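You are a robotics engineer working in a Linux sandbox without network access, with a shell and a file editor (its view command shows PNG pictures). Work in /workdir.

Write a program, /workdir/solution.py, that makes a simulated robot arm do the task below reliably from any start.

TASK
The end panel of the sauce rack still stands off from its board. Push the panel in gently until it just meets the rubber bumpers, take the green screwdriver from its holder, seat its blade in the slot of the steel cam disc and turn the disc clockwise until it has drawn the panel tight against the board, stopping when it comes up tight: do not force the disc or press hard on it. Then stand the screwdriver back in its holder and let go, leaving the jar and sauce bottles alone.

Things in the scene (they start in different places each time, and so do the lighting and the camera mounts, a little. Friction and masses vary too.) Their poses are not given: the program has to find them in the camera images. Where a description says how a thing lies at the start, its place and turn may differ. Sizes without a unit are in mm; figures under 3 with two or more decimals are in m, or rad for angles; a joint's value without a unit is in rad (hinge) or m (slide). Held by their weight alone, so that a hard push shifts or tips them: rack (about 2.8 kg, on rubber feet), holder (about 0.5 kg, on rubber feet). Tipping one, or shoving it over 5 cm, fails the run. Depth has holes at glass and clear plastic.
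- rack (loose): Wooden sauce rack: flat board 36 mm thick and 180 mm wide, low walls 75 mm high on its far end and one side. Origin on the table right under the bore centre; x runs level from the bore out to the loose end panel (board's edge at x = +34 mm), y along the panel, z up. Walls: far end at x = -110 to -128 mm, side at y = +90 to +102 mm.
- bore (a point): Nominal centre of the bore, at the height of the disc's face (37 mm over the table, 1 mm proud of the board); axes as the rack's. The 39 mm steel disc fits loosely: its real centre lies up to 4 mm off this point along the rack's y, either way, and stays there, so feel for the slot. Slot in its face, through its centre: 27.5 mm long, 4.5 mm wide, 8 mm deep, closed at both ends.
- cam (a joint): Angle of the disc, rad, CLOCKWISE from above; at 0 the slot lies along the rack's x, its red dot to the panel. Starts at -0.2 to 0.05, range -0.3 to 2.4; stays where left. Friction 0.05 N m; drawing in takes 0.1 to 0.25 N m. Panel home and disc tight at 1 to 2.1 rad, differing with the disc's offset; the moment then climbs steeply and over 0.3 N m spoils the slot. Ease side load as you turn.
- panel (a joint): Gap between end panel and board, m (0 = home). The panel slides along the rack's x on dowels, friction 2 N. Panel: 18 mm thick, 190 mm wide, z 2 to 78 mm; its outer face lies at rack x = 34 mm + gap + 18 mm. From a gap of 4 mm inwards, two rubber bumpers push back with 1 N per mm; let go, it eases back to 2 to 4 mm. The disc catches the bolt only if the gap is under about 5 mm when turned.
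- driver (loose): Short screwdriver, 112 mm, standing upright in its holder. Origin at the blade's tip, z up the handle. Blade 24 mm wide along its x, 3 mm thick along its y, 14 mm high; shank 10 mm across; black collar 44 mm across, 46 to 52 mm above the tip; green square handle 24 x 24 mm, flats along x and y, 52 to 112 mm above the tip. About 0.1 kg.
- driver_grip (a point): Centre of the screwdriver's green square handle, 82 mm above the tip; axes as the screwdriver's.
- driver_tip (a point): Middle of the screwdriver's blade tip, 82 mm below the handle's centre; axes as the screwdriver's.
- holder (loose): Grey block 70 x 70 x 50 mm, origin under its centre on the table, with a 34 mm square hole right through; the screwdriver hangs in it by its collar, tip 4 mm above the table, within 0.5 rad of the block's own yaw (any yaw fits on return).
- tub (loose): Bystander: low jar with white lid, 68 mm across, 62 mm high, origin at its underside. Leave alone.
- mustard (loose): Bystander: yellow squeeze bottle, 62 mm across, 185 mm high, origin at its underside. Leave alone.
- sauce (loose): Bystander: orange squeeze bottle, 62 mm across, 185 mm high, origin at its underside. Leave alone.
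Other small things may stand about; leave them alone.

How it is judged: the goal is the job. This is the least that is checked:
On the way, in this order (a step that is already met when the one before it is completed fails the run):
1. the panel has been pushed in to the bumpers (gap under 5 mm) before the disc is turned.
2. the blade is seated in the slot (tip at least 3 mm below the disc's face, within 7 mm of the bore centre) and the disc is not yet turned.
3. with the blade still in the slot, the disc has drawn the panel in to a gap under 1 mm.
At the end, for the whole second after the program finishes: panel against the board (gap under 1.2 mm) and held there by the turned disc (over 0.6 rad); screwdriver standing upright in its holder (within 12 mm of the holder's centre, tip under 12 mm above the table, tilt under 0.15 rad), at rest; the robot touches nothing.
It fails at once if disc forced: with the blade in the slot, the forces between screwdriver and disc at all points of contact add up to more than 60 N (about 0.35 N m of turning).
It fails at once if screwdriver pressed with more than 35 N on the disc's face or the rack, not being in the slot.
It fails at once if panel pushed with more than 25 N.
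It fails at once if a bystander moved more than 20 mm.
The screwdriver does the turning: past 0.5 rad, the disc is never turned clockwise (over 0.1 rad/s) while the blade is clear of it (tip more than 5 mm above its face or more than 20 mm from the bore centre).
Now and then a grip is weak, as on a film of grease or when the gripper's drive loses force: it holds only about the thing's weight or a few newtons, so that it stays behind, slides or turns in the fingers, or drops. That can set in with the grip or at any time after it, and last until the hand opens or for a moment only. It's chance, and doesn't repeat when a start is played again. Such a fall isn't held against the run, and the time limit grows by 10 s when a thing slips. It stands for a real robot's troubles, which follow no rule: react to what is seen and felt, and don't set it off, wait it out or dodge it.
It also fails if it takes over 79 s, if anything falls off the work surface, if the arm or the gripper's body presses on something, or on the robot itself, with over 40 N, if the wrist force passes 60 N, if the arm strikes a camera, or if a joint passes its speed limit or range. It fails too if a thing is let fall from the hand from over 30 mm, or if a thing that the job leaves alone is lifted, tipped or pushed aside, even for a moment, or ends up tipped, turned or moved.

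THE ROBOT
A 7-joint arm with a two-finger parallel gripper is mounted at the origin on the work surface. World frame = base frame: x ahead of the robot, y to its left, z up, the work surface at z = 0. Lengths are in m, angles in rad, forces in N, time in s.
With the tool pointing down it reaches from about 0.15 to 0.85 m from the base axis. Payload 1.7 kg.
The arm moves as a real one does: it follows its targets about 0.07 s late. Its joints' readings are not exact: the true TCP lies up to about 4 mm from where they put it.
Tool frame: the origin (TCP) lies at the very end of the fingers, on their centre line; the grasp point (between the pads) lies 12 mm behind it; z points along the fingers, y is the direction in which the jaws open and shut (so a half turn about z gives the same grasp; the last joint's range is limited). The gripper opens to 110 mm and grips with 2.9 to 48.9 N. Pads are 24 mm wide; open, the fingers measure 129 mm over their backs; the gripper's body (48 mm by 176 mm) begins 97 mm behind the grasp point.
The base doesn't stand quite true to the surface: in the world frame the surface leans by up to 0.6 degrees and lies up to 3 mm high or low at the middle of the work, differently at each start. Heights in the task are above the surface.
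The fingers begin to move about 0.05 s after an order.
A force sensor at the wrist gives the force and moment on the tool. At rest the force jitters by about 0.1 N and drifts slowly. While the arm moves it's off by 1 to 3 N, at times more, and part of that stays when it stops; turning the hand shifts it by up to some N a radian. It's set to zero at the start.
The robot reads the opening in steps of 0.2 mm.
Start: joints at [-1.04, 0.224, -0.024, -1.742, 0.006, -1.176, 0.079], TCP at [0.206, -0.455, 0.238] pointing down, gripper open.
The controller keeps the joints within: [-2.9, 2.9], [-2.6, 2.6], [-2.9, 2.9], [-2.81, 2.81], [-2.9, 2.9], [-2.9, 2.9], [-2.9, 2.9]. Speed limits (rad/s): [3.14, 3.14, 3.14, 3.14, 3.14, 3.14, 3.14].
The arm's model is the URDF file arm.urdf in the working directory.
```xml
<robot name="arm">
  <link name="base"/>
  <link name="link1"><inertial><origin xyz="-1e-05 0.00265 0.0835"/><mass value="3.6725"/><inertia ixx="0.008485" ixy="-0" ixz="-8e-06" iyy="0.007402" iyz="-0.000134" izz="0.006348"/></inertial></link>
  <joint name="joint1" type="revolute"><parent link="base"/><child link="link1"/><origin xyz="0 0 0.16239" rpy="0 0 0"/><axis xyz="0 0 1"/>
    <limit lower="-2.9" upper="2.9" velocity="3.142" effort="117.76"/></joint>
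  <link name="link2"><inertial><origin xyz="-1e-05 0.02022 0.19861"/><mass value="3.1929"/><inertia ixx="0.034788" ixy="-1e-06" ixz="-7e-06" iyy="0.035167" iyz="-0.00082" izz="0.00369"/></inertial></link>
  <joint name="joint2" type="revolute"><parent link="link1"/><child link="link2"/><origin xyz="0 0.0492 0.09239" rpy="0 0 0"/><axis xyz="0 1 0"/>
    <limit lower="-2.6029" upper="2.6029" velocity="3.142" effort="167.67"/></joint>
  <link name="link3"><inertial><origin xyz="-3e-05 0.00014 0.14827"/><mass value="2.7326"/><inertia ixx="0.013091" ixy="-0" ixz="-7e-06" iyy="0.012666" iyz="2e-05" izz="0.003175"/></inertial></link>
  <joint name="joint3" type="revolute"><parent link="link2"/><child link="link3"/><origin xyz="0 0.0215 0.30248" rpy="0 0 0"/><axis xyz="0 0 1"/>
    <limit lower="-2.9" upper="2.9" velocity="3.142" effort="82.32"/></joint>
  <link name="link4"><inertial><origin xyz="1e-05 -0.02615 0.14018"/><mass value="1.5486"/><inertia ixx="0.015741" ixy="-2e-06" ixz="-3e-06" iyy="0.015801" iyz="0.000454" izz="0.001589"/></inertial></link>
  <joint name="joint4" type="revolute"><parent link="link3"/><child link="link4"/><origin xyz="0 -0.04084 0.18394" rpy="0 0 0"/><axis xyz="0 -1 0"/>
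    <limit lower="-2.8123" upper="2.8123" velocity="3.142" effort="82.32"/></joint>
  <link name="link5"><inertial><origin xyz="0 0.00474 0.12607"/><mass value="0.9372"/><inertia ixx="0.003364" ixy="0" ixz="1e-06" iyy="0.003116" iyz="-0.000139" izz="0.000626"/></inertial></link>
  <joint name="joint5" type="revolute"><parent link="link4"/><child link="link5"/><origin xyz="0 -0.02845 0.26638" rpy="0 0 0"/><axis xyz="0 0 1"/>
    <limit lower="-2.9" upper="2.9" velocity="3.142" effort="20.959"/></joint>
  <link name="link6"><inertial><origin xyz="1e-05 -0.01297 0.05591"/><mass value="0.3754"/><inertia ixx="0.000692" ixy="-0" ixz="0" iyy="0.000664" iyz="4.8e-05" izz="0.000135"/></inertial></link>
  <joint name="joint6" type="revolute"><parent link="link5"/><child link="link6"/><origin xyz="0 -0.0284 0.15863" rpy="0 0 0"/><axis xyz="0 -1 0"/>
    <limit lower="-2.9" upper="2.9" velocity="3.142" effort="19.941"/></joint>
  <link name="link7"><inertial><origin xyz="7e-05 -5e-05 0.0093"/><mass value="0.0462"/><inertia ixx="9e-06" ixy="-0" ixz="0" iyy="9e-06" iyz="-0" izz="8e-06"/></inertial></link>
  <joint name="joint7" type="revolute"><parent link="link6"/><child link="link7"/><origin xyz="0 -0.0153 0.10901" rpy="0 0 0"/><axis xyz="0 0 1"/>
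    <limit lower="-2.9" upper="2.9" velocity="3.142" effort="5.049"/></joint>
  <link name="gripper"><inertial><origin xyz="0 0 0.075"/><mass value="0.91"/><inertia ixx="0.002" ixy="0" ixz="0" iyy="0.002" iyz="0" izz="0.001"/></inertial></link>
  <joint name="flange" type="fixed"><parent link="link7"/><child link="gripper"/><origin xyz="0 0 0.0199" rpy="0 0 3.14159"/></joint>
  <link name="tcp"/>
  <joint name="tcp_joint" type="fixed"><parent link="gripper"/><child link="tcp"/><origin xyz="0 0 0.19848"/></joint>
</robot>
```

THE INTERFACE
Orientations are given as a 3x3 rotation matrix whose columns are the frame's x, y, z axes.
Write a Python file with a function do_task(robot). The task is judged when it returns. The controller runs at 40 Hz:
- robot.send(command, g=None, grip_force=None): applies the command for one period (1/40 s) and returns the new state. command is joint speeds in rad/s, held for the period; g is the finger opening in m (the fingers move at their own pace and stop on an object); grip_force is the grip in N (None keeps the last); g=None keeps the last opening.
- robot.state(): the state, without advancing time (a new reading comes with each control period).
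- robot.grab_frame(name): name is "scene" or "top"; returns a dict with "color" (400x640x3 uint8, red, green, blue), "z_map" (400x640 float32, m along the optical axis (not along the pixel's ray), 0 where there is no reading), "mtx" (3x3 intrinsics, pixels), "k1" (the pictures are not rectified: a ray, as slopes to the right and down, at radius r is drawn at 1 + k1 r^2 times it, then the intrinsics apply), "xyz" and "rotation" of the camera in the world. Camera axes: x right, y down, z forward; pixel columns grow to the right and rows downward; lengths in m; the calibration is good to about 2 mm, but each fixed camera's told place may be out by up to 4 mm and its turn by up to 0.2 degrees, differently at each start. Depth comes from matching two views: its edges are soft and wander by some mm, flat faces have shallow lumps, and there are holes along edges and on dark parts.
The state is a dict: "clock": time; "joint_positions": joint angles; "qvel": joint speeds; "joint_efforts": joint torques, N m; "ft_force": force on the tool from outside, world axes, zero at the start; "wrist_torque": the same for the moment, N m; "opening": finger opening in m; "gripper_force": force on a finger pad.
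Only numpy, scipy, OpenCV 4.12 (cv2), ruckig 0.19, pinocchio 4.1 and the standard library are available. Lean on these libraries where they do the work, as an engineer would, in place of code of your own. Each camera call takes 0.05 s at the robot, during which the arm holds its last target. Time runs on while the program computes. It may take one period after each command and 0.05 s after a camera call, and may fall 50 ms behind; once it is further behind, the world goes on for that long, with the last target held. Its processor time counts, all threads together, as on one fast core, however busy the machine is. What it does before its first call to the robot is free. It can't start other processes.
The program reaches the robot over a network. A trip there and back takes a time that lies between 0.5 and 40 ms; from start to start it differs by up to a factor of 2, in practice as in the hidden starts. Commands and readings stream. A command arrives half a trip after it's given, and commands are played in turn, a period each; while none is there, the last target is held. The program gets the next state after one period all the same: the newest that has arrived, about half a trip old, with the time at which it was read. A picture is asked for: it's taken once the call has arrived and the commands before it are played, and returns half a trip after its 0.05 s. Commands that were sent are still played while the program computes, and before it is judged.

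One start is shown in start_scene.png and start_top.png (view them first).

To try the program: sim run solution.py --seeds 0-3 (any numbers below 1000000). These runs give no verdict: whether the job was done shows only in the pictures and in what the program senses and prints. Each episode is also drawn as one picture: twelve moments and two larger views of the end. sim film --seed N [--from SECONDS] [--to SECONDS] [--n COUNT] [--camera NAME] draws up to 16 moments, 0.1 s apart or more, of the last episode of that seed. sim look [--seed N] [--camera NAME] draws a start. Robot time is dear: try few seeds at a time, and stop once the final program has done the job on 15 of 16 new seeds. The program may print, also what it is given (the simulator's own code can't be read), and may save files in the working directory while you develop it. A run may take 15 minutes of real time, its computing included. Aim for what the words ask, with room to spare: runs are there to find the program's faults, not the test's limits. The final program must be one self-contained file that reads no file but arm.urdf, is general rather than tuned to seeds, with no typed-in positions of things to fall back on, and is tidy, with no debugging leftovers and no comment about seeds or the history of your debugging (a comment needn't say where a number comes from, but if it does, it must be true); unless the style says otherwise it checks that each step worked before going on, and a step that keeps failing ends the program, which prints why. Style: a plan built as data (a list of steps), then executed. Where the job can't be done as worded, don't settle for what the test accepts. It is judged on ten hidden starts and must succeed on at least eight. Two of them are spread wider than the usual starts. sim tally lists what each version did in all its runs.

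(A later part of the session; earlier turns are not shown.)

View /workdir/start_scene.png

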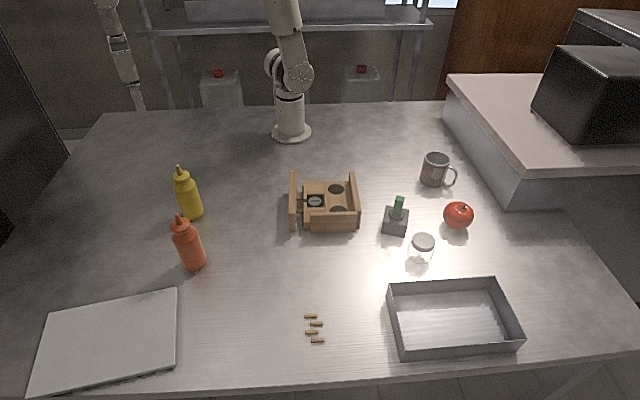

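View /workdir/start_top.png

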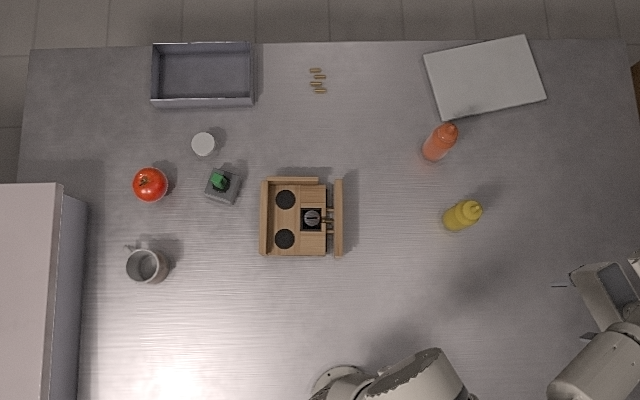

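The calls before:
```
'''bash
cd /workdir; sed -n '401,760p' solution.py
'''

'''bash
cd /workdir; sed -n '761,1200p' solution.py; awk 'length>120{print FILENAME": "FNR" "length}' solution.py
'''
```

```text
        height = surface + (COLLAR_RADIUS + HANDLE_WIDTH / 2) / 2
        if abs(middle[2] - height) < 6 * MM and abs(np.arcsin(axis[2]) - slope) < 0.14:
            up = np.r_[np.cos(slope) * unit(axis[:2]), np.sin(slope)]
            return lying(np.r_[middle[:2], height], up)
    return driver


class HeightMap:
    """The height of what stands on the table."""

    CELL, SIZE = 5 * MM, 440

    def __init__(self, points):
        self.heights = np.zeros((self.SIZE, self.SIZE), np.float32)
        np.maximum.at(self.heights, self.cells(points), points[:, 2])
        self.widened = {}

    def cells(self, points):
        return tuple(np.clip(np.round(points[:, :2] / self.CELL).astype(int) + self.SIZE // 2, 0, self.SIZE - 1).T)

    def clearance(self, points, radius):
        """The least height of the points above anything within a radius of them."""
        width = 2 * round(radius / self.CELL) + 1
        if width not in self.widened:
            self.widened[width] = cv2.dilate(self.heights, cv2.getStructuringElement(cv2.MORPH_ELLIPSE, (width, width)))
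        return (points[:, 2] - self.widened[width][self.cells(points)]).min()


# ---------------------------------------------------------------- arm

def hand_down(position, yaw):
    """TCP pose with the fingers down and the tool's x along the heading yaw."""
    return pin.SE3(rotation(yaw * Z) @ np.diag([1.0, -1.0, -1.0]), np.asarray(position, float))


class Arm:
    """Cartesian motion and touch on top of the joint speed interface."""

    JOINT_SPEED = 2.4
    JOINT_LIMIT_MARGIN = 0.03
    SENSOR_TO_TCP = 0.198
    HAND_MOMENT, DRIVER_MOMENT = 0.67, 0.19   # weight times lever about the sensor, N m

    def __init__(self, robot):
        self.model = pin.buildModelFromUrdf("arm.urdf")
        self.data = self.model.createData()
        self.frame = self.model.getFrameId("tcp")
        self.limits = self.model.upperPositionLimit - self.JOINT_LIMIT_MARGIN
        self.robot = robot
        self.state = robot.state()
        self.q = np.array(self.state["joint_positions"], float)
        self.goal = self.forward(self.q)
        self.lagging = False
        self.opening, self.grip_force = None, None
        self.held = None   # pose of the screwdriver in the tool frame, while it is in the hand
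        self.grip_sound = False   # until anything casts doubt on that pose
        self.wrenches = deque([np.zeros(6)], maxlen=8)
        self.pinches = deque(maxlen=2)
        self.zero = np.zeros(6)

    def forward(self, q):
        pin.framesForwardKinematics(self.model, self.data, q)
        return self.data.oMf[self.frame].copy()

    @property
    def tcp(self):
        return self.forward(np.asarray(self.state["joint_positions"], float))

    def inverse(self, target, q):
        """Joints for a TCP pose close to that of q. Joint 3 is left alone, which keeps the elbow upright."""
        q = q.copy()
        for _ in range(2):
            now = self.forward(q)
            error = np.r_[target.translation - now.translation, pin.log3(target.rotation @ now.rotation.T)]
            jacobian = pin.computeFrameJacobian(self.model, self.data, q, self.frame, pin.LOCAL_WORLD_ALIGNED)
            jacobian[:, 2] = 0
            q += jacobian.T @ np.linalg.solve(jacobian @ jacobian.T + 1e-6 * np.eye(6), error)
        return q

    def step(self, target):
        """One control period towards a TCP pose."""
        q = self.inverse(target, self.q)
        if (abs(q) > self.limits).any():
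            raise StepFailed("a joint would leave its range")
        speed = (q - self.q) / DT
        self.lagging = abs(speed).max() > self.JOINT_SPEED
        if self.lagging:
            speed *= self.JOINT_SPEED / abs(speed).max()
        self.q += speed * DT
        self.goal = target.copy()
        self.state = self.robot.send(speed, g=self.opening, grip_force=self.grip_force)
        weight = self.HAND_MOMENT + (0 if self.held is None else self.DRIVER_MOMENT)
        moment = self.state["wrist_torque"] + weight * np.cross(self.tcp.rotation[:, 2], Z)
        self.wrenches.append(np.r_[self.state["ft_force"], moment])
        self.pinches.append(self.state["gripper_force"])
        if self.held is not None and self.state["opening"] < HANDLE_WIDTH - 6 * MM:
            self.held = None
            self.brake(speed)
            raise StepFailed("the screwdriver has slipped out of the fingers")
        if self.held is not None and self.grip_sound and max(self.pinches) < 0.75 * self.grip_force:
            self.grip_sound = False
            self.brake(speed)
            raise StepFailed("the grip has gone weak")

    def brake(self, speed):
        for share in np.linspace(1, 0, 2 + int(abs(speed).max() / 0.2))[1:]:
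            self.step(self.forward(self.q + share * speed * DT))

    def wait(self, seconds):
        for _ in range(round(seconds / DT)):
            self.step(self.goal)

    def line(self, q, target):
        """A straight way from joints q to a pose, as a function of 0..1, and its shift, tilt and twist.
        The twist about the fingers goes round the way that keeps the last joint in range."""
        start = self.forward(q)
        shift = target.translation - start.translation
        tilt = pin.log3(pin.Quaternion.FromTwoVectors(start.rotation[:, 2], target.rotation[:, 2]).matrix())
        twist = pin.log3((rotation(tilt) @ start.rotation).T @ target.rotation)[2]

        def at(s, twisted=1):
            return pin.SE3(rotation(s * tilt) @ start.rotation @ rotation(s * twisted * twist * Z),
                           start.translation + s * shift)

        for s in np.linspace(0, 1, 9)[1:]:
            q = self.inverse(at(s, twisted=0), q)
        twist = wrap(q[6] + twist) - q[6]
        return at, np.array([np.linalg.norm(shift), np.linalg.norm(tilt), abs(twist)])

    def joints_at(self, target, spare=0.1):
        """The joints after going up, across and down to a pose, or None if that leaves less than spare of a range."""
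        q = self.q
        height = max(self.goal.translation[2], target.translation[2] + 0.1, 0.2)
        legs = [shifted(end, (height - end.translation[2]) * Z) for end in (self.goal, target)] + [target]
        for leg, count in zip(legs, (3, 16, 5)):
            at, _ = self.line(q, leg)
            for s in np.linspace(0, 1, count + 1)[1:]:
                q = self.inverse(at(s), q)
                # Joints 4 and 6 must keep their bend, away from the straight elbow and the straight wrist.
                if (abs(q) > self.limits - (spare if leg is target else 0)).any() or q[3] > -0.25 or q[5] > -0.2:
                    return None
        return q

    def move(self, target, speed=0.5, until=None):
        """Smooth straight move; returns whether the condition stopped it early."""
        at, sizes = self.line(self.q, target)
        if sizes.max() < 1e-4:
            return False
        request, trajectory = InputParameter(1), Trajectory(1)
        request.current_position, request.target_position = [0.0], [1.0]
        request.max_velocity = [1 / max(sizes / [speed, 0.9, 1.7])]
        request.max_acceleration = [1 / max(sizes / [1.2, 4.0, 6.0])]
        request.max_jerk = [10 * request.max_acceleration[0]]
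        Ruckig(1).calculate(request, trajectory)
        for t in np.arange(DT, trajectory.duration + DT, DT):
            self.step(at(trajectory.at_time(min(t, trajectory.duration))[0][0]))
            if until and until():
                return True
        while self.lagging:
            self.step(self.goal)
        return False

    def tare(self):
        self.wait(0.35)
        self.zero = np.mean(list(self.wrenches)[-6:], axis=0)

    def wrench(self, samples=2):
        return np.mean(list(self.wrenches)[-samples:], axis=0) - self.zero

    def force_at(self, point):
        """Force of a contact at a point (tool frame) below the wrist. Its level part is taken from the moment,
        which motion disturbs far less than it does the force reading."""
        wrench = self.wrench()
        lever = self.goal.rotation @ (point + self.SENSOR_TO_TCP * Z)
        return np.array([(wrench[4] + lever[0] * wrench[2]) / lever[2],
                         (lever[1] * wrench[2] - wrench[3]) / lever[2], wrench[2]])

    def look(self, camera):
        return View([self.robot.grab_frame(camera) for _ in range(2)])


class Probe:
    """A point fixed to the hand that feels its way about in a level frame. Works in mm, mm/s and N."""

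    MAX_GIVE = 8.0
    MAX_FORCE = 15.0

    def __init__(self, arm, point, frame):
        self.arm, self.point, self.frame = arm, np.asarray(point, float), frame

    @property
    def position(self):
        return place(self.frame.inverse(), place(self.arm.tcp, self.point)) / MM

    @property
    def force(self):
        return self.arm.force_at(self.point) @ self.frame.rotation

    def step(self, drift=(0, 0, 0), give=(0, 0, 0), press=0.0, spin=(0, 0, 0)):
        """One period of drifting and spinning (rad/s), giving way (mm/s per N) to all but a downward press."""
        if np.linalg.norm(self.force) > self.MAX_FORCE:
            self.arm.move(shifted(self.arm.tcp, MM * Z))
            raise StepFailed("the contact force grew too large")
        velocity = drift + np.clip(np.array(give) * (self.force - press * Z), -self.MAX_GIVE, self.MAX_GIVE)
        goal = self.arm.goal
        turned = rotation(self.frame.rotation @ spin * DT) @ goal.rotation
        at = place(goal, self.point) + self.frame.rotation @ velocity * MM * DT
        self.arm.step(pin.SE3(turned, at - turned @ self.point))

    def go(self, seconds, until=None, **motion):
        """Keep stepping; returns whether the condition was met in time."""
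        for _ in range(round(seconds / DT)):
            self.step(**motion)
            if until and until():
                return True
        return False


# ---------------------------------------------------------------- the job

FINGER_HALF_WIDTH = 12 * MM
FINGER_LENGTH = 109 * MM       # from the TCP to the gripper's body
GRIP_HEIGHT = 64 * MM          # of the TCP above the screwdriver's tip
GRIP_FORCE = 45.0
OPEN_HAND = 56 * MM
SLIDE_ALLOWANCE = 48 * MM      # as far as the handle can slide down and still be in the fingers
PUSHED_HOME = PANEL_HOME + PANEL_THICKNESS + FINGER_HALF_WIDTH   # rack x of the TCP pushing a panel that is home
BUMPER_GAP, PANEL_FRICTION = 4 * MM, 2.0
LEAN = 0.2                     # of the screwdriver while one corner of the blade feels for the slot
FIRST_TIGHT_ANGLE, LAST_CAM_ANGLE = 0.9, 2.35
MAX_MOMENT = 0.28
TIME_LIMIT = 79.0
EASE = (2.0, 2.0, 0.0)         # gives way to side loads


def hand_outline(opening):
    """Points over the fingers, and over the gripper's body and the wrist, in the tool frame."""
    fingers = box(span(2 * FINGER_HALF_WIDTH), span(opening + 10 * MM), np.linspace(0, -FINGER_LENGTH, 12))
    body = box(np.linspace(-0.024, 0.024, 3), np.linspace(-0.088, 0.088, 10), -FINGER_LENGTH - np.linspace(0, 0.09, 5))
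    return fingers, np.r_[body, cylinder(0.055, np.linspace(-0.2, -0.36, 7))]


class Job:
    """What is known so far. Poses of things are as the top camera has them; offset takes them to the arm's frame."""

    def __init__(self, robot):
        self.arm = Arm(robot)
        self.lookout = self.arm.goal
        self.first_views = self.disagreement = self.other_greens = self.obstacles = None
        self.rack = self.disc = self.gap = self.holder = None
        self.cam = -0.07
        self.driver = None         # its pose when last seen or put down; None once it is lost
        self.hole = None           # its pose when it hangs in the middle of the holder
        self.stripes = 0.0         # how sure the cameras are of the way the blade lies
        self.offset, self.offset_covariance = np.zeros(3), np.diag([4 * MM, 4 * MM, 0]) ** 2
        self.probe = None          # the blade, while it is at the disc
        self.face = self.floor = 0.0   # heights at which it met the disc and the slot's floor
        self.misses = self.regrips = 0
        self.pushed = self.taken = self.seated = self.tight = self.fallen = self.troubled = False

    @property
    def holding(self):
        return self.arm.held is not None

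    @property
    def badly_held(self):
        return self.holding and not self.arm.grip_sound

    @property
    def slot(self):
        return self.rack * pose(self.disc, -self.cam)

    @property
    def sweep(self):
        """The way in which the blade crosses the slot: each search that misses reverses it."""
        return -1 if self.misses % 2 else 1

    def reach(self, thing):
        return shifted(thing, self.offset)

    def learn_offset(self, direction, surplus):
        """A touch has found something further along a direction than expected."""
        gain = self.offset_covariance @ direction / (direction @ self.offset_covariance @ direction + (1.2 * MM) ** 2)
        self.offset += gain * surplus
        self.offset_covariance -= np.outer(gain, direction @ self.offset_covariance)

    def clearance(self, hand, points, radius):
        return self.obstacles.clearance(place(hand, points) - self.offset, radius)

    def travel(self, target):
        """Rise above all that stands on the way, and cross to above the target."""
        arm = self.arm
        outline = np.vstack(hand_outline(arm.opening))
        if self.holding:
            outline = np.r_[outline, place(arm.held, np.r_[COLLAR, box(span(BLADE_WIDTH), [0], [0])])]
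        at, _ = arm.line(arm.q, target)
        way = [at(s) for s in np.linspace(0, 1, 30)]
        height = max(hand.translation[2] - self.clearance(hand, outline, 0.03) for hand in way) + 0.045
        height = max(height, target.translation[2])
        if height > arm.goal.translation[2] + 2 * MM:
            arm.move(shifted(arm.goal, (height - arm.goal.translation[2]) * Z))
        arm.move(shifted(target, (height - target.translation[2]) * Z))

    def descend(self, target, speed=0.2):
        """Move through what should be free space, minding the force."""
        arm = self.arm
        before = arm.wrench(6)[:3]
        if arm.move(target, speed, until=lambda: np.linalg.norm(arm.wrench()[:3] - before) > 9):
            raise StepFailed("the hand met something on its way down")


def find_driver(job, top, scene, points, pixels):
    """Set the screwdriver's pose and whether it is out of its holder."""
    patches = list(green_patches(top, points, pixels))
    if job.other_greens is None:
        tall = [patch for patch in patches if abs(np.percentile(patch[:, 2], 85) - HANGING_TIP - HANDLE_Z[1]) < 0.015]
        patches, others = tall[:1], [patch for patch in patches if tall and patch is not tall[0]]
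    else:
        others = job.other_greens
        patches = [patch for patch in patches
                   if all(np.linalg.norm(patch.mean(0) - other.mean(0)) > 0.02 for other in others)]
    if not patches:
        raise StepFailed("the screwdriver is not in view")
    handle, job.other_greens = patches[0], others
    centre = np.median(handle[:, :2], axis=0)
    job.fallen = job.holder is not None and (
        np.linalg.norm(centre - job.holder.translation[:2]) > 0.025
        or abs(np.percentile(handle[:, 2], 85) - HANGING_TIP - HANDLE_Z[1]) > 0.015)
    if job.fallen:
        job.driver = fit_fallen_driver((top, scene), job.first_views, job.disagreement, handle)
        twist = wrap(heading(job.slot.rotation[:, 0]) - heading(job.driver.rotation[:, 0]), np.pi / 2)
        if job.driver.rotation[2, 2] > 0.95 and np.linalg.norm((job.driver.translation - job.slot.translation)[:2]) < 0.01:
            # It is left standing in the slot, and the slot's angle is the better known.
            job.driver = pin.SE3(rotation(twist * Z) @ job.driver.rotation, job.driver.translation)
        return
    holder = fit_holder(points, centre if job.holder is None else job.holder.translation[:2])
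    yaw, places = fit_hanging_driver([top, scene], holder)
    stripes = sum(stripe_evidence(view, pose([*xy, HANGING_TIP], yaw)) for view, xy in zip([top, scene], places))
    job.stripes = abs(stripes)
    job.driver = pose([*places[0], HANGING_TIP], yaw + (np.pi / 2 if stripes < 0 else 0))
    if job.holder is None:
        job.holder, job.hole = holder, job.driver
        job.disagreement = np.r_[np.clip(places[-1] - places[0], -0.02, 0.02), 0]
    elif np.linalg.norm(holder.translation - job.holder.translation) > 6 * MM:
        job.holder, job.hole = holder, shifted(holder, HANGING_TIP * Z)


def survey(job):
    """Find the screwdriver, the rack, the slot and the panel from the pose where the arm hides nothing."""
    first = job.first_views is None
    if not first:
        job.travel(job.lookout)
        job.arm.move(job.lookout)
        job.arm.wait(0.1)
    top, scene = job.arm.look("top"), job.arm.look("scene")
    points, pixels = top.relief()
    guess = rough_rack(points, top.colors(pixels)) if first else [*job.rack.translation[:2], heading(job.rack.rotation[:, 0])]
    find_driver(job, top, scene, points, pixels)
    job.obstacles = HeightMap(points[points[:, 2] > 0.01])
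    if job.fallen:
```

```text
        local = place(job.driver.inverse(), points)
        on_driver = (np.linalg.norm(local[:, :2], axis=1) < 0.028) & (abs(local[:, 2] - 0.06) < 0.065)
        job.obstacles = HeightMap(points[(points[:, 2] > 0.01) & ~on_driver])
        return
    x, y, yaw = fit_rack(top, guess)
    job.rack = pose([x, y, 0], yaw)
    x, y, angle = fit_disc(top, job.rack, -job.cam)
    job.disc, job.cam = np.array([x, y, DISC_FACE]), -angle
    job.gap = fit_gap(top, job.rack, points)
    job.pushed = job.tight or job.pushed and job.gap < 6 * MM
    if first:
        # Go part of the way to the scene camera's opinion; less so along its line of sight.
        job.offset = job.disagreement * [0.3, 0.5, 0]
        job.first_views = top, scene


def push_start(job):
    """The hand pose just outside the panel: at its middle, unless a place to one side has more room behind it."""
    rack = job.reach(job.rack)
    behind = np.r_[box([FINGER_HALF_WIDTH], span(0.015), [0]), hand_outline(0)[1]]
    for room, standoff, y in product((0.025, 0.02, 0.015, 0.01), (16 * MM, 12 * MM), (0, 0.03, -0.03, 0.06, -0.06)):
        hand = rack * hand_down([PUSHED_HOME + job.gap + standoff, y, 0.055], 0)
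        if job.clearance(hand, behind, room) > 0.005:
            return min((hand, hand * pose([0, 0, 0], np.pi)), key=lambda h: job.arm.line(job.arm.q, h)[1][2])
    raise StepFailed("there is no room for the fingers outside the panel")


def push_panel(job):
    """Push with the side of the shut fingers until the bumpers add to the panel's friction."""
    arm, rack, start = job.arm, job.reach(job.rack), push_start(job)
    arm.opening, arm.grip_force = 0.0, 20.0
    job.travel(start)
    job.descend(start, speed=0.3)
    arm.tare()
    probe = Probe(arm, -0.015 * Z, rack * pose(PUSHED_HOME * X))
    sliding, met = [], None
    while True:
        at, force = probe.position[0] * MM, probe.force[0]
        if force > 0.7:
            sliding.append(force)
            met = at if met is None else met
        friction = np.median(sliding[:-6]) if len(sliding) > 16 else PANEL_FRICTION
        if force > friction + 0.9:
            break
        if at < -0.012:
            raise StepFailed("the panel never came up against its bumpers")
        probe.step(drift=(-14 if met is None or job.gap - (met - at) > 9 * MM else -7, 0, 0))
    arm.move(shifted(arm.goal, 0.01 * rack.rotation[:, 0]), speed=0.08)
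    # The bumpers yield 1 mm per N, so the force tells the gap, and that tells where the rack really is.
    gap = BUMPER_GAP - (force - friction) * MM
    if abs(job.gap - (met - at) - gap) > 5 * MM:
        raise StepFailed("the panel did not travel as far as the cameras say it had to")
    job.learn_offset(rack.rotation[:, 0], at - gap)
    job.pushed = True


def hand_over_slot(job, held):
    """The hand pose that stands the blade in the slot and leaves the last joint room for the whole turn."""
    arm = job.arm

    def room(hand):
        q = arm.joints_at(hand, spare=0)
        return -np.inf if q is None else min(arm.limits[6] + q[6], arm.limits[6] - q[6] - (LAST_CAM_ANGLE - job.cam))

    slot = job.reach(job.slot)
    return max((slot * pose([0, 0, 0], turn) * held.inverse() for turn in (0, np.pi)), key=room)


def close_hand(arm):
    """Grip; returns by how much the fingers stand wider than the handle's flats."""
    arm.opening, arm.grip_force = 0.0, GRIP_FORCE
    arm.wait(0.45)
    excess = arm.state["opening"] - HANDLE_WIDTH
    if not -2 * MM < excess < 11 * MM:
        raise StepFailed("the fingers did not close on the handle")
    return excess


def grips_on_fallen(driver):
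    """Hand poses on the handle with their openings, best first. A hand slanted half way between
    the screwdriver and the vertical need be no more slanted over the holder than it is here."""
    across, _, axis = driver.rotation.T
    below = np.cross(axis, across) * (1 if np.cross(axis, across)[2] < 0 else -1)
    slants = sorted(np.arange(0.15, 1.4, 0.15), key=lambda slant: abs(slant - np.arccos(axis[2]) / 2))
    for spare, slant, height, jaws in product((22 * MM, 14 * MM), [0.0] if axis[2] > 0.9 else slants,
                                              (84 * MM, 74 * MM, 98 * MM), (across, -across)):
        forward = np.sin(slant) * below - np.cos(slant) * axis
        if forward[2] < -0.5:
            tcp = place(driver, height * Z) + (12 - 4 * np.sin(slant)) * MM * forward
            yield pin.SE3(np.c_[np.cross(jaws, forward), jaws, forward], tcp), HANDLE_WIDTH + spare


def pick_up_fallen(job):
    arm, driver = job.arm, job.reach(job.driver)
    for hand, opening in grips_on_fallen(driver):
        fingers, body = hand_outline(opening)
        hand = shifted(hand, max(0, 3 * MM - place(hand, fingers)[:, 2].min()) * Z)
        if (job.clearance(hand, fingers, 0) > -8 * MM and job.clearance(hand, body, 0.015) > 0.01
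                and arm.joints_at(hand) is not None):
            break
    else:
        raise StepFailed("the hand cannot get at the screwdriver where it lies")
    arm.opening = opening
    job.travel(hand)
    job.descend(shifted(hand, max(0.02, 0.015 - job.clearance(hand, fingers, 0.015)) * Z))
    arm.tare()
    if arm.move(hand, speed=0.025, until=lambda: arm.wrench()[2] > 4):
        arm.move(shifted(arm.tcp, 2 * MM * Z))
        if arm.goal.translation[2] > hand.translation[2] + 0.012:
            raise StepFailed("the fingers met something before they were round the handle")
    close_hand(arm)
    job.driver, arm.held, arm.grip_sound = None, arm.goal.inverse() * driver, False
    axis = driver.rotation[:, 2]
    Probe(arm, arm.held.translation, pose([0, 0, 0])).go(0.8, drift=25 * (axis if axis[2] > 0.9 else Z), give=EASE)


def feel_handle(arm):
    """Close slowly until one finger touches; returns how far the handle is off centre along the jaws."""
    arm.tare()
    while arm.opening > HANDLE_WIDTH - 2 * MM:
        arm.opening -= 0.04 * DT
        arm.wait(DT)
        push = arm.force_at(-0.02 * Z) @ arm.goal.rotation[:, 1]
        if abs(push) > 0.25:
            arm.opening = arm.state["opening"]
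            return np.sign(push) * max(arm.opening - HANDLE_WIDTH, 0) / 2
    return 0.0


def square_grip(arm, excess):
    """Friction can lock the fingers on the handle's corners. The opening tells by what angle, and a trial which way."""
    way = 1
    for _ in range(5):
        if excess < 0.8 * MM:
            return
        angle = np.arcsin(min((1 + excess / HANDLE_WIDTH) / np.sqrt(2), 1)) - np.pi / 4
        arm.opening = HANDLE_WIDTH + 14 * MM
        arm.wait(0.2)
        arm.move(arm.goal * pose([0, 0, 0], way * angle))
        before, excess = excess, close_hand(arm)
        if excess > before:
            way = -way
    if excess > 2 * MM:
        raise StepFailed("the fingers do not come to lie on the handle's flats")


def take_driver(job):
    """Grip the handle with the jaws along the blade, and lift it out of the holder."""
    arm = job.arm
    grips = [hand_down(GRIP_HEIGHT * Z, turn) for turn in (np.pi / 2, -np.pi / 2)]
    over_slot = hand_over_slot(job, grips[0].inverse())
    grips = [grip for grip in grips if arm.joints_at(job.driver * grip, spare=0.35) is not None]
    if not grips:
        raise StepFailed("the screwdriver is out of reach")
    # With the hand turned much as it will be over the slot, an error of the cameras cancels out.
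    grip = max(grips, key=lambda grip: (job.driver * grip).rotation[:, 0] @ over_slot.rotation[:, 0])
    hand = job.reach(job.driver) * grip
    arm.opening, arm.grip_force = OPEN_HAND, 10.0
    if np.linalg.norm((hand.translation - arm.goal.translation)[:2]) > 5 * MM or arm.line(arm.q, hand)[1][1:].max() > 0.1:
        job.travel(hand)
    job.descend(hand)

    jaws, surplus = hand.rotation[:, 1], feel_handle(arm)
    if job.taken:
        job.driver = shifted(job.driver, surplus * jaws)
    else:
        job.learn_offset(jaws, surplus)
    arm.move(job.reach(job.driver) * grip)
    excess = close_hand(arm)
    if not job.taken:
        # Held askew, the handle was that much wider, and so seemed further off centre than it was.
        job.offset -= np.sign(surplus) * min(max(excess, 0) / 2, abs(surplus)) * jaws
        arm.move(job.reach(job.driver) * grip)
    job.driver, job.misses, job.taken = None, 0, True
    square_grip(arm, excess)
    arm.held, arm.grip_sound = grip.inverse(), True
    job.hole = pin.SE3((arm.goal * arm.held).rotation, job.hole.translation)
    probe = Probe(arm, arm.held.translation, job.reach(job.hole))
    probe.go(0.2, drift=(0, 0, 25), give=EASE)
    probe.go(0.55, drift=(0, 0, 80), give=EASE)


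def touch_disc(job):
    """Lean the screwdriver and set the low corner of its blade on the disc, to one side of the slot."""
    arm = job.arm
    upright = hand_over_slot(job, arm.held)
    slot = job.reach(job.slot)
    # The probe's x is made to point away from the panel, and the handle leans that way.
    if slot.rotation[:, 0] @ job.rack.rotation[:, 0] > 0:
        slot = slot * pose([0, 0, 0], np.pi)
    corner = place(upright.inverse(), place(slot, BLADE_WIDTH / 2 * X))
    leaning = rotation(LEAN * slot.rotation[:, 1]) @ upright.rotation

    def hand(height):
        return pin.SE3(leaning, place(slot, [5 * MM, -job.sweep * (6 + 3 * job.misses) * MM, height]) - leaning @ corner)

    job.travel(hand(SLIDE_ALLOWANCE))
    job.descend(hand(SLIDE_ALLOWANCE))
    arm.tare()
    probe = job.probe = Probe(arm, corner, slot)
    touched = (probe.go(3, lambda: probe.force[2] > 2.5 or probe.position[2] < 7, drift=(0, 0, -22)) and
               probe.go(3, lambda: probe.force[2] > 2, drift=(0, 0, -9)))
    height = probe.position[2]
    if not touched or abs(height) > 11:
        arm.grip_sound = False
        if touched:
            arm.held = arm.held * pose(-height * MM * Z)
        raise StepFailed("the screwdriver has slid in the fingers")
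    job.face = height


def find_slot(job):
    """Slide the corner across the disc until it drops into the slot."""
    probe, sweep = job.probe, job.sweep
    job.misses += 1

    def dropped(depth):
        return probe.position[2] < job.face - depth

    def caught():
        return dropped(1.2) or probe.force[1] * sweep < -3

    if not probe.go(3.2 + 1.2 * job.misses, caught, drift=(0, 4 * sweep, 0), give=(0, 0, 0.7), press=3):
        raise StepFailed("the blade's corner found no slot")
    if probe.force[2] > 2 and abs(probe.force[1]) < 1.5:
        job.arm.grip_sound = False
        raise StepFailed("the hand sinks under load, so the handle is sliding in the fingers")
    if not probe.go(2, lambda: dropped(2.3) or probe.force[2] > 2 and abs(probe.force[1]) < 1, give=(2, 2, 1.3), press=3):
        raise StepFailed("the blade's corner is stuck")


def seat_blade(job):
    """Run the corner to the slot's end, which centres the blade, stand it up and let it down."""
    probe = job.probe
    if not probe.go(2.4, lambda: probe.force[0] < -1.8, drift=(7, 0, 0), give=(0, 2, 0)):
        raise StepFailed("the blade's corner found no end to the slot")
    probe.go(0.3, drift=(-8, 0, 0), give=(0, 2, 0))
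    probe.go(0.8, spin=(0, -LEAN / 0.8, 0), give=(2, 2, 0.4), press=1)
    probe.point = job.arm.held.translation
    bottomed = probe.go(1.6, lambda: probe.force[2] > 3, drift=(0, 0, -7), give=EASE)
    job.floor = probe.position[2]
    depth = job.face - job.floor
    probe.go(0.2, drift=(0, 0, 6), give=EASE)
    if not bottomed or not 3.5 < depth < 11:
        raise StepFailed("the blade is not seated in the slot")
    job.seated, job.misses = True, 0


def turn_disc(job):
    """Turn clockwise until the moment climbs steeply. The moment's zero wanders as the hand turns,
    so the climb is measured from the levels seen just before: the idle disc's and that of drawing in."""
    arm, probe = job.arm, job.probe
    opening, start = arm.state["opening"], job.cam
    history = []

    def level(ago):
        moments = [moment for cam, moment in history if 0 <= job.cam - ago - cam < 0.15]
        return np.median(moments) if len(moments) > 5 else None

    while True:
        moment, drawing = arm.wrench(3)[5], level(0.12)
        if job.cam > start + 0.2:   # the play of the blade in the slot is taken up
            history.append((job.cam, moment))
        limit = 0.22
        if drawing is not None:
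            idle = min(m for m in map(level, np.arange(0.12, 0.8, 0.15)) if m is not None)
            limit = min(max(drawing + 0.09, idle + 0.15), idle + 0.195, MAX_MOMENT)
        if moment > limit:
            break
        if job.cam > LAST_CAM_ANGLE:
            raise StepFailed("the disc does not come up tight")
        if arm.state["opening"] > opening + 1.5 * MM:
            arm.grip_sound = False
            raise StepFailed("the handle is turning in the fingers")
        speed = 0.15 if moment > limit - 0.04 else 0.5 if job.cam < 0.8 else 0.3
        job.cam += speed * DT
        probe.step(spin=(0, 0, -speed), give=EASE)
    job.tight = job.cam > FIRST_TIGHT_ANGLE
    unwind(job)
    if not job.tight:
        raise StepFailed("the disc jammed before it could be tight")


def unwind(job):
    """Turn back by less than the blade's play, so that it no longer bears on the slot's sides."""
    job.cam -= 0.09
    job.probe.go(0.3, spin=(0, 0, 0.3), give=EASE)


def regrip_in_slot(job):
    """Stand the screwdriver on the slot's floor and open the fingers for an instant."""
    arm, probe, held = job.arm, job.probe, job.arm.held
    unwind(job)
    probe.go(2, lambda: probe.position[2] < job.floor + 0.3 or probe.force[2] > 4, drift=(0, 0, -8), give=EASE)
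    # If the blade is down before the hand is, the handle has slid by the difference.
    held = held * pose(-max(probe.position[2] - job.floor - 0.3, 0) * MM * Z)
    probe.point = held.translation
    job.regrips += 1
    arm.held, arm.opening = None, arm.state["opening"] + job.regrips * 5 * MM
    arm.wait(0.1 + 0.05 * job.regrips)
    close_hand(arm)
    arm.held, arm.grip_sound = held, True
    probe.go(0.2, drift=(0, 0, 6), give=EASE)
    job.troubled = False


def withdraw(job):
    job.probe.go(0.5, drift=(0, 0, 25), give=EASE)
    job.probe, job.seated = None, False


def stow_driver(job):
    """Lower the blade through the holder's hole until the collar rests, and let go."""
    arm, hole = job.arm, job.reach(job.hole)
    arm.grip_sound = False
    slanted = arm.held.rotation[2, 2] > -0.98
    tip = place(hole.inverse(), place(arm.goal, arm.held.translation))
    if slanted or np.linalg.norm(tip[:2]) > 13 * MM:
        # Back the way it came out if that can be; a slanted hand takes whichever side has room for it.
        hands = [hole * pose([0, 0, 0], turn * np.pi / 4) * arm.held.inverse() for turn in (0, 4, 2, 6, 1, 3, 5, 7)]
        body = hand_outline(OPEN_HAND)[1]
        hands.sort(key=lambda hand: -min(job.clearance(hand, body, 0.02), 0.02))
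        hand = next((hand for hand in hands if arm.joints_at(hand) is not None), None)
        if hand is None:
            raise StepFailed("the hand cannot bring the screwdriver to the holder")
        above = shifted(hand, (HOLDER_TOP + (0.015 if slanted else SLIDE_ALLOWANCE)) * Z)
        job.travel(above)
        job.descend(above)
        arm.tare()
    probe = Probe(arm, arm.held.translation, hole)
    # The blade is least sure along the pads, so that is the way to search if it lands beside the hole.
    along_pads = unit(np.cross(arm.goal.rotation[:, 1], Z))
    # A weak grip lets the handle slide up unfelt, so the hand stops before the fingers can press on the collar.
    lowest = -10 if job.fallen else 0
    for shift in (9, -18, 27, -36, None):
        probe.go(5, lambda: probe.force[2] > 3 or probe.position[2] < 7, drift=(0, 0, -25), give=EASE)
        probe.go(2, lambda: probe.force[2] > 2 or probe.position[2] < lowest, drift=(0, 0, -10), give=EASE)
        if probe.position[2] < (30 if job.fallen else 39):
            break
        if shift is None:
            raise StepFailed("the blade does not find the holder's hole")
        arm.move(shifted(arm.goal, 6 * MM * Z))
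        arm.move(shifted(arm.goal, shift * MM * along_pads), speed=0.05)
    put = arm.goal * arm.held
    arm.held, arm.opening = None, OPEN_HAND
    arm.wait(0.45)
    if job.tight or job.fallen:
        arm.move(arm.goal * pose(-0.06 * Z), speed=0.25)
    # Its pose is known only if all went as expected; else the cameras have to look.
    if not job.fallen and job.misses < 2 and shift == 9:
        job.driver = pose([*(put.translation - job.offset)[:2], HANGING_TIP], heading(put.rotation[:, 0]))


def check_stowed(job):
    survey(job)
    if job.fallen:
        raise StepFailed("the screwdriver is not in its holder")


def inspect(job):
    check_stowed(job)
    if job.gap > 2.8 * MM:
        raise StepFailed("the panel still stands off")
    off_centre = np.linalg.norm((job.driver.translation - job.hole.translation)[:2])
    print(f"Seen: panel gap {job.gap / MM:.1f} mm, screwdriver {off_centre / MM:.1f} mm from the holder's middle.")


def back_off(job):
    """Get clear of whatever the failed step was touching."""
    arm = job.arm
    if not job.holding:
        job.driver, job.seated, arm.opening = None, False, OPEN_HAND
        arm.wait(0.3)
    if job.probe is not None or not job.holding:
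        arm.move(shifted(arm.goal, 0.02 * Z), speed=0.06)
    if job.holding and job.misses >= 2:
        # The screwdriver does not sit in the hand as thought. If its stripes were faint, put it back turned.
        arm.grip_sound = False
        if job.stripes < 0.02:
            arm.held = arm.held * pose([0, 0, 0], np.pi / 2)
    job.probe, job.troubled = None, False


Step = namedtuple("Step", "name action needed tries")

PLAN = [
    # These only run after something has gone wrong.
    Step("renew the grip in the slot", regrip_in_slot, lambda job: job.badly_held and job.seated, 3),
    Step("back off", back_off, lambda job: job.troubled and not (job.holding and job.seated), 4),
    Step("put the screwdriver back for a new grip", stow_driver, lambda job: job.badly_held, 3),
    Step("survey the table", survey, lambda job: not job.holding and job.driver is None, 3),
    Step("pick the fallen screwdriver up", pick_up_fallen, lambda job: job.fallen, 3),
    Step("put the fallen screwdriver in its holder", stow_driver, lambda job: job.fallen, 3),
    Step("check on the fallen screwdriver", check_stowed, lambda job: job.fallen and not job.tight, 3),

    Step("push the panel in", push_panel, lambda job: not job.pushed, 3),
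    Step("take the screwdriver", take_driver, lambda job: not job.holding and not job.tight, 6),
    Step("touch the disc", touch_disc, lambda job: not job.seated and not job.tight, 5),
    Step("find the slot", find_slot, lambda job: not job.seated and not job.tight, 4),
    Step("seat the blade", seat_blade, lambda job: not job.seated and not job.tight, 4),
    Step("turn the disc", turn_disc, lambda job: not job.tight, 4),
    Step("draw the blade out", withdraw, lambda job: job.seated, 3),
    Step("stand the screwdriver in its holder", stow_driver, lambda job: job.holding, 3),
    Step("inspect the result", inspect, lambda job: job.arm.state["clock"] < TIME_LIMIT - 8, 3),
]


def do_task(robot):
    """Run the steps that are still needed; after a failure, go through the plan again from the top."""
    job, failures = Job(robot), Counter()
    steps = deque(PLAN)
    while steps:
        step = steps.popleft()
        if not step.needed(job):
            continue
        try:
            step.action(job)
        except StepFailed as why:
            failures[step.name] += 1
            print(f"Could not {step.name}: {why}.")
            if failures[step.name] >= step.tries:
                print("Giving up, as this step keeps failing.")
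                return
            job.troubled = True
            steps = deque(PLAN)
    print(f"Done: the disc came up tight at {job.cam:.2f} rad and the screwdriver is back in its holder.")
solution.py: 732 123
solution.py: 757 126
solution.py: 919 122
solution.py: 955 121
solution.py: 988 122
```

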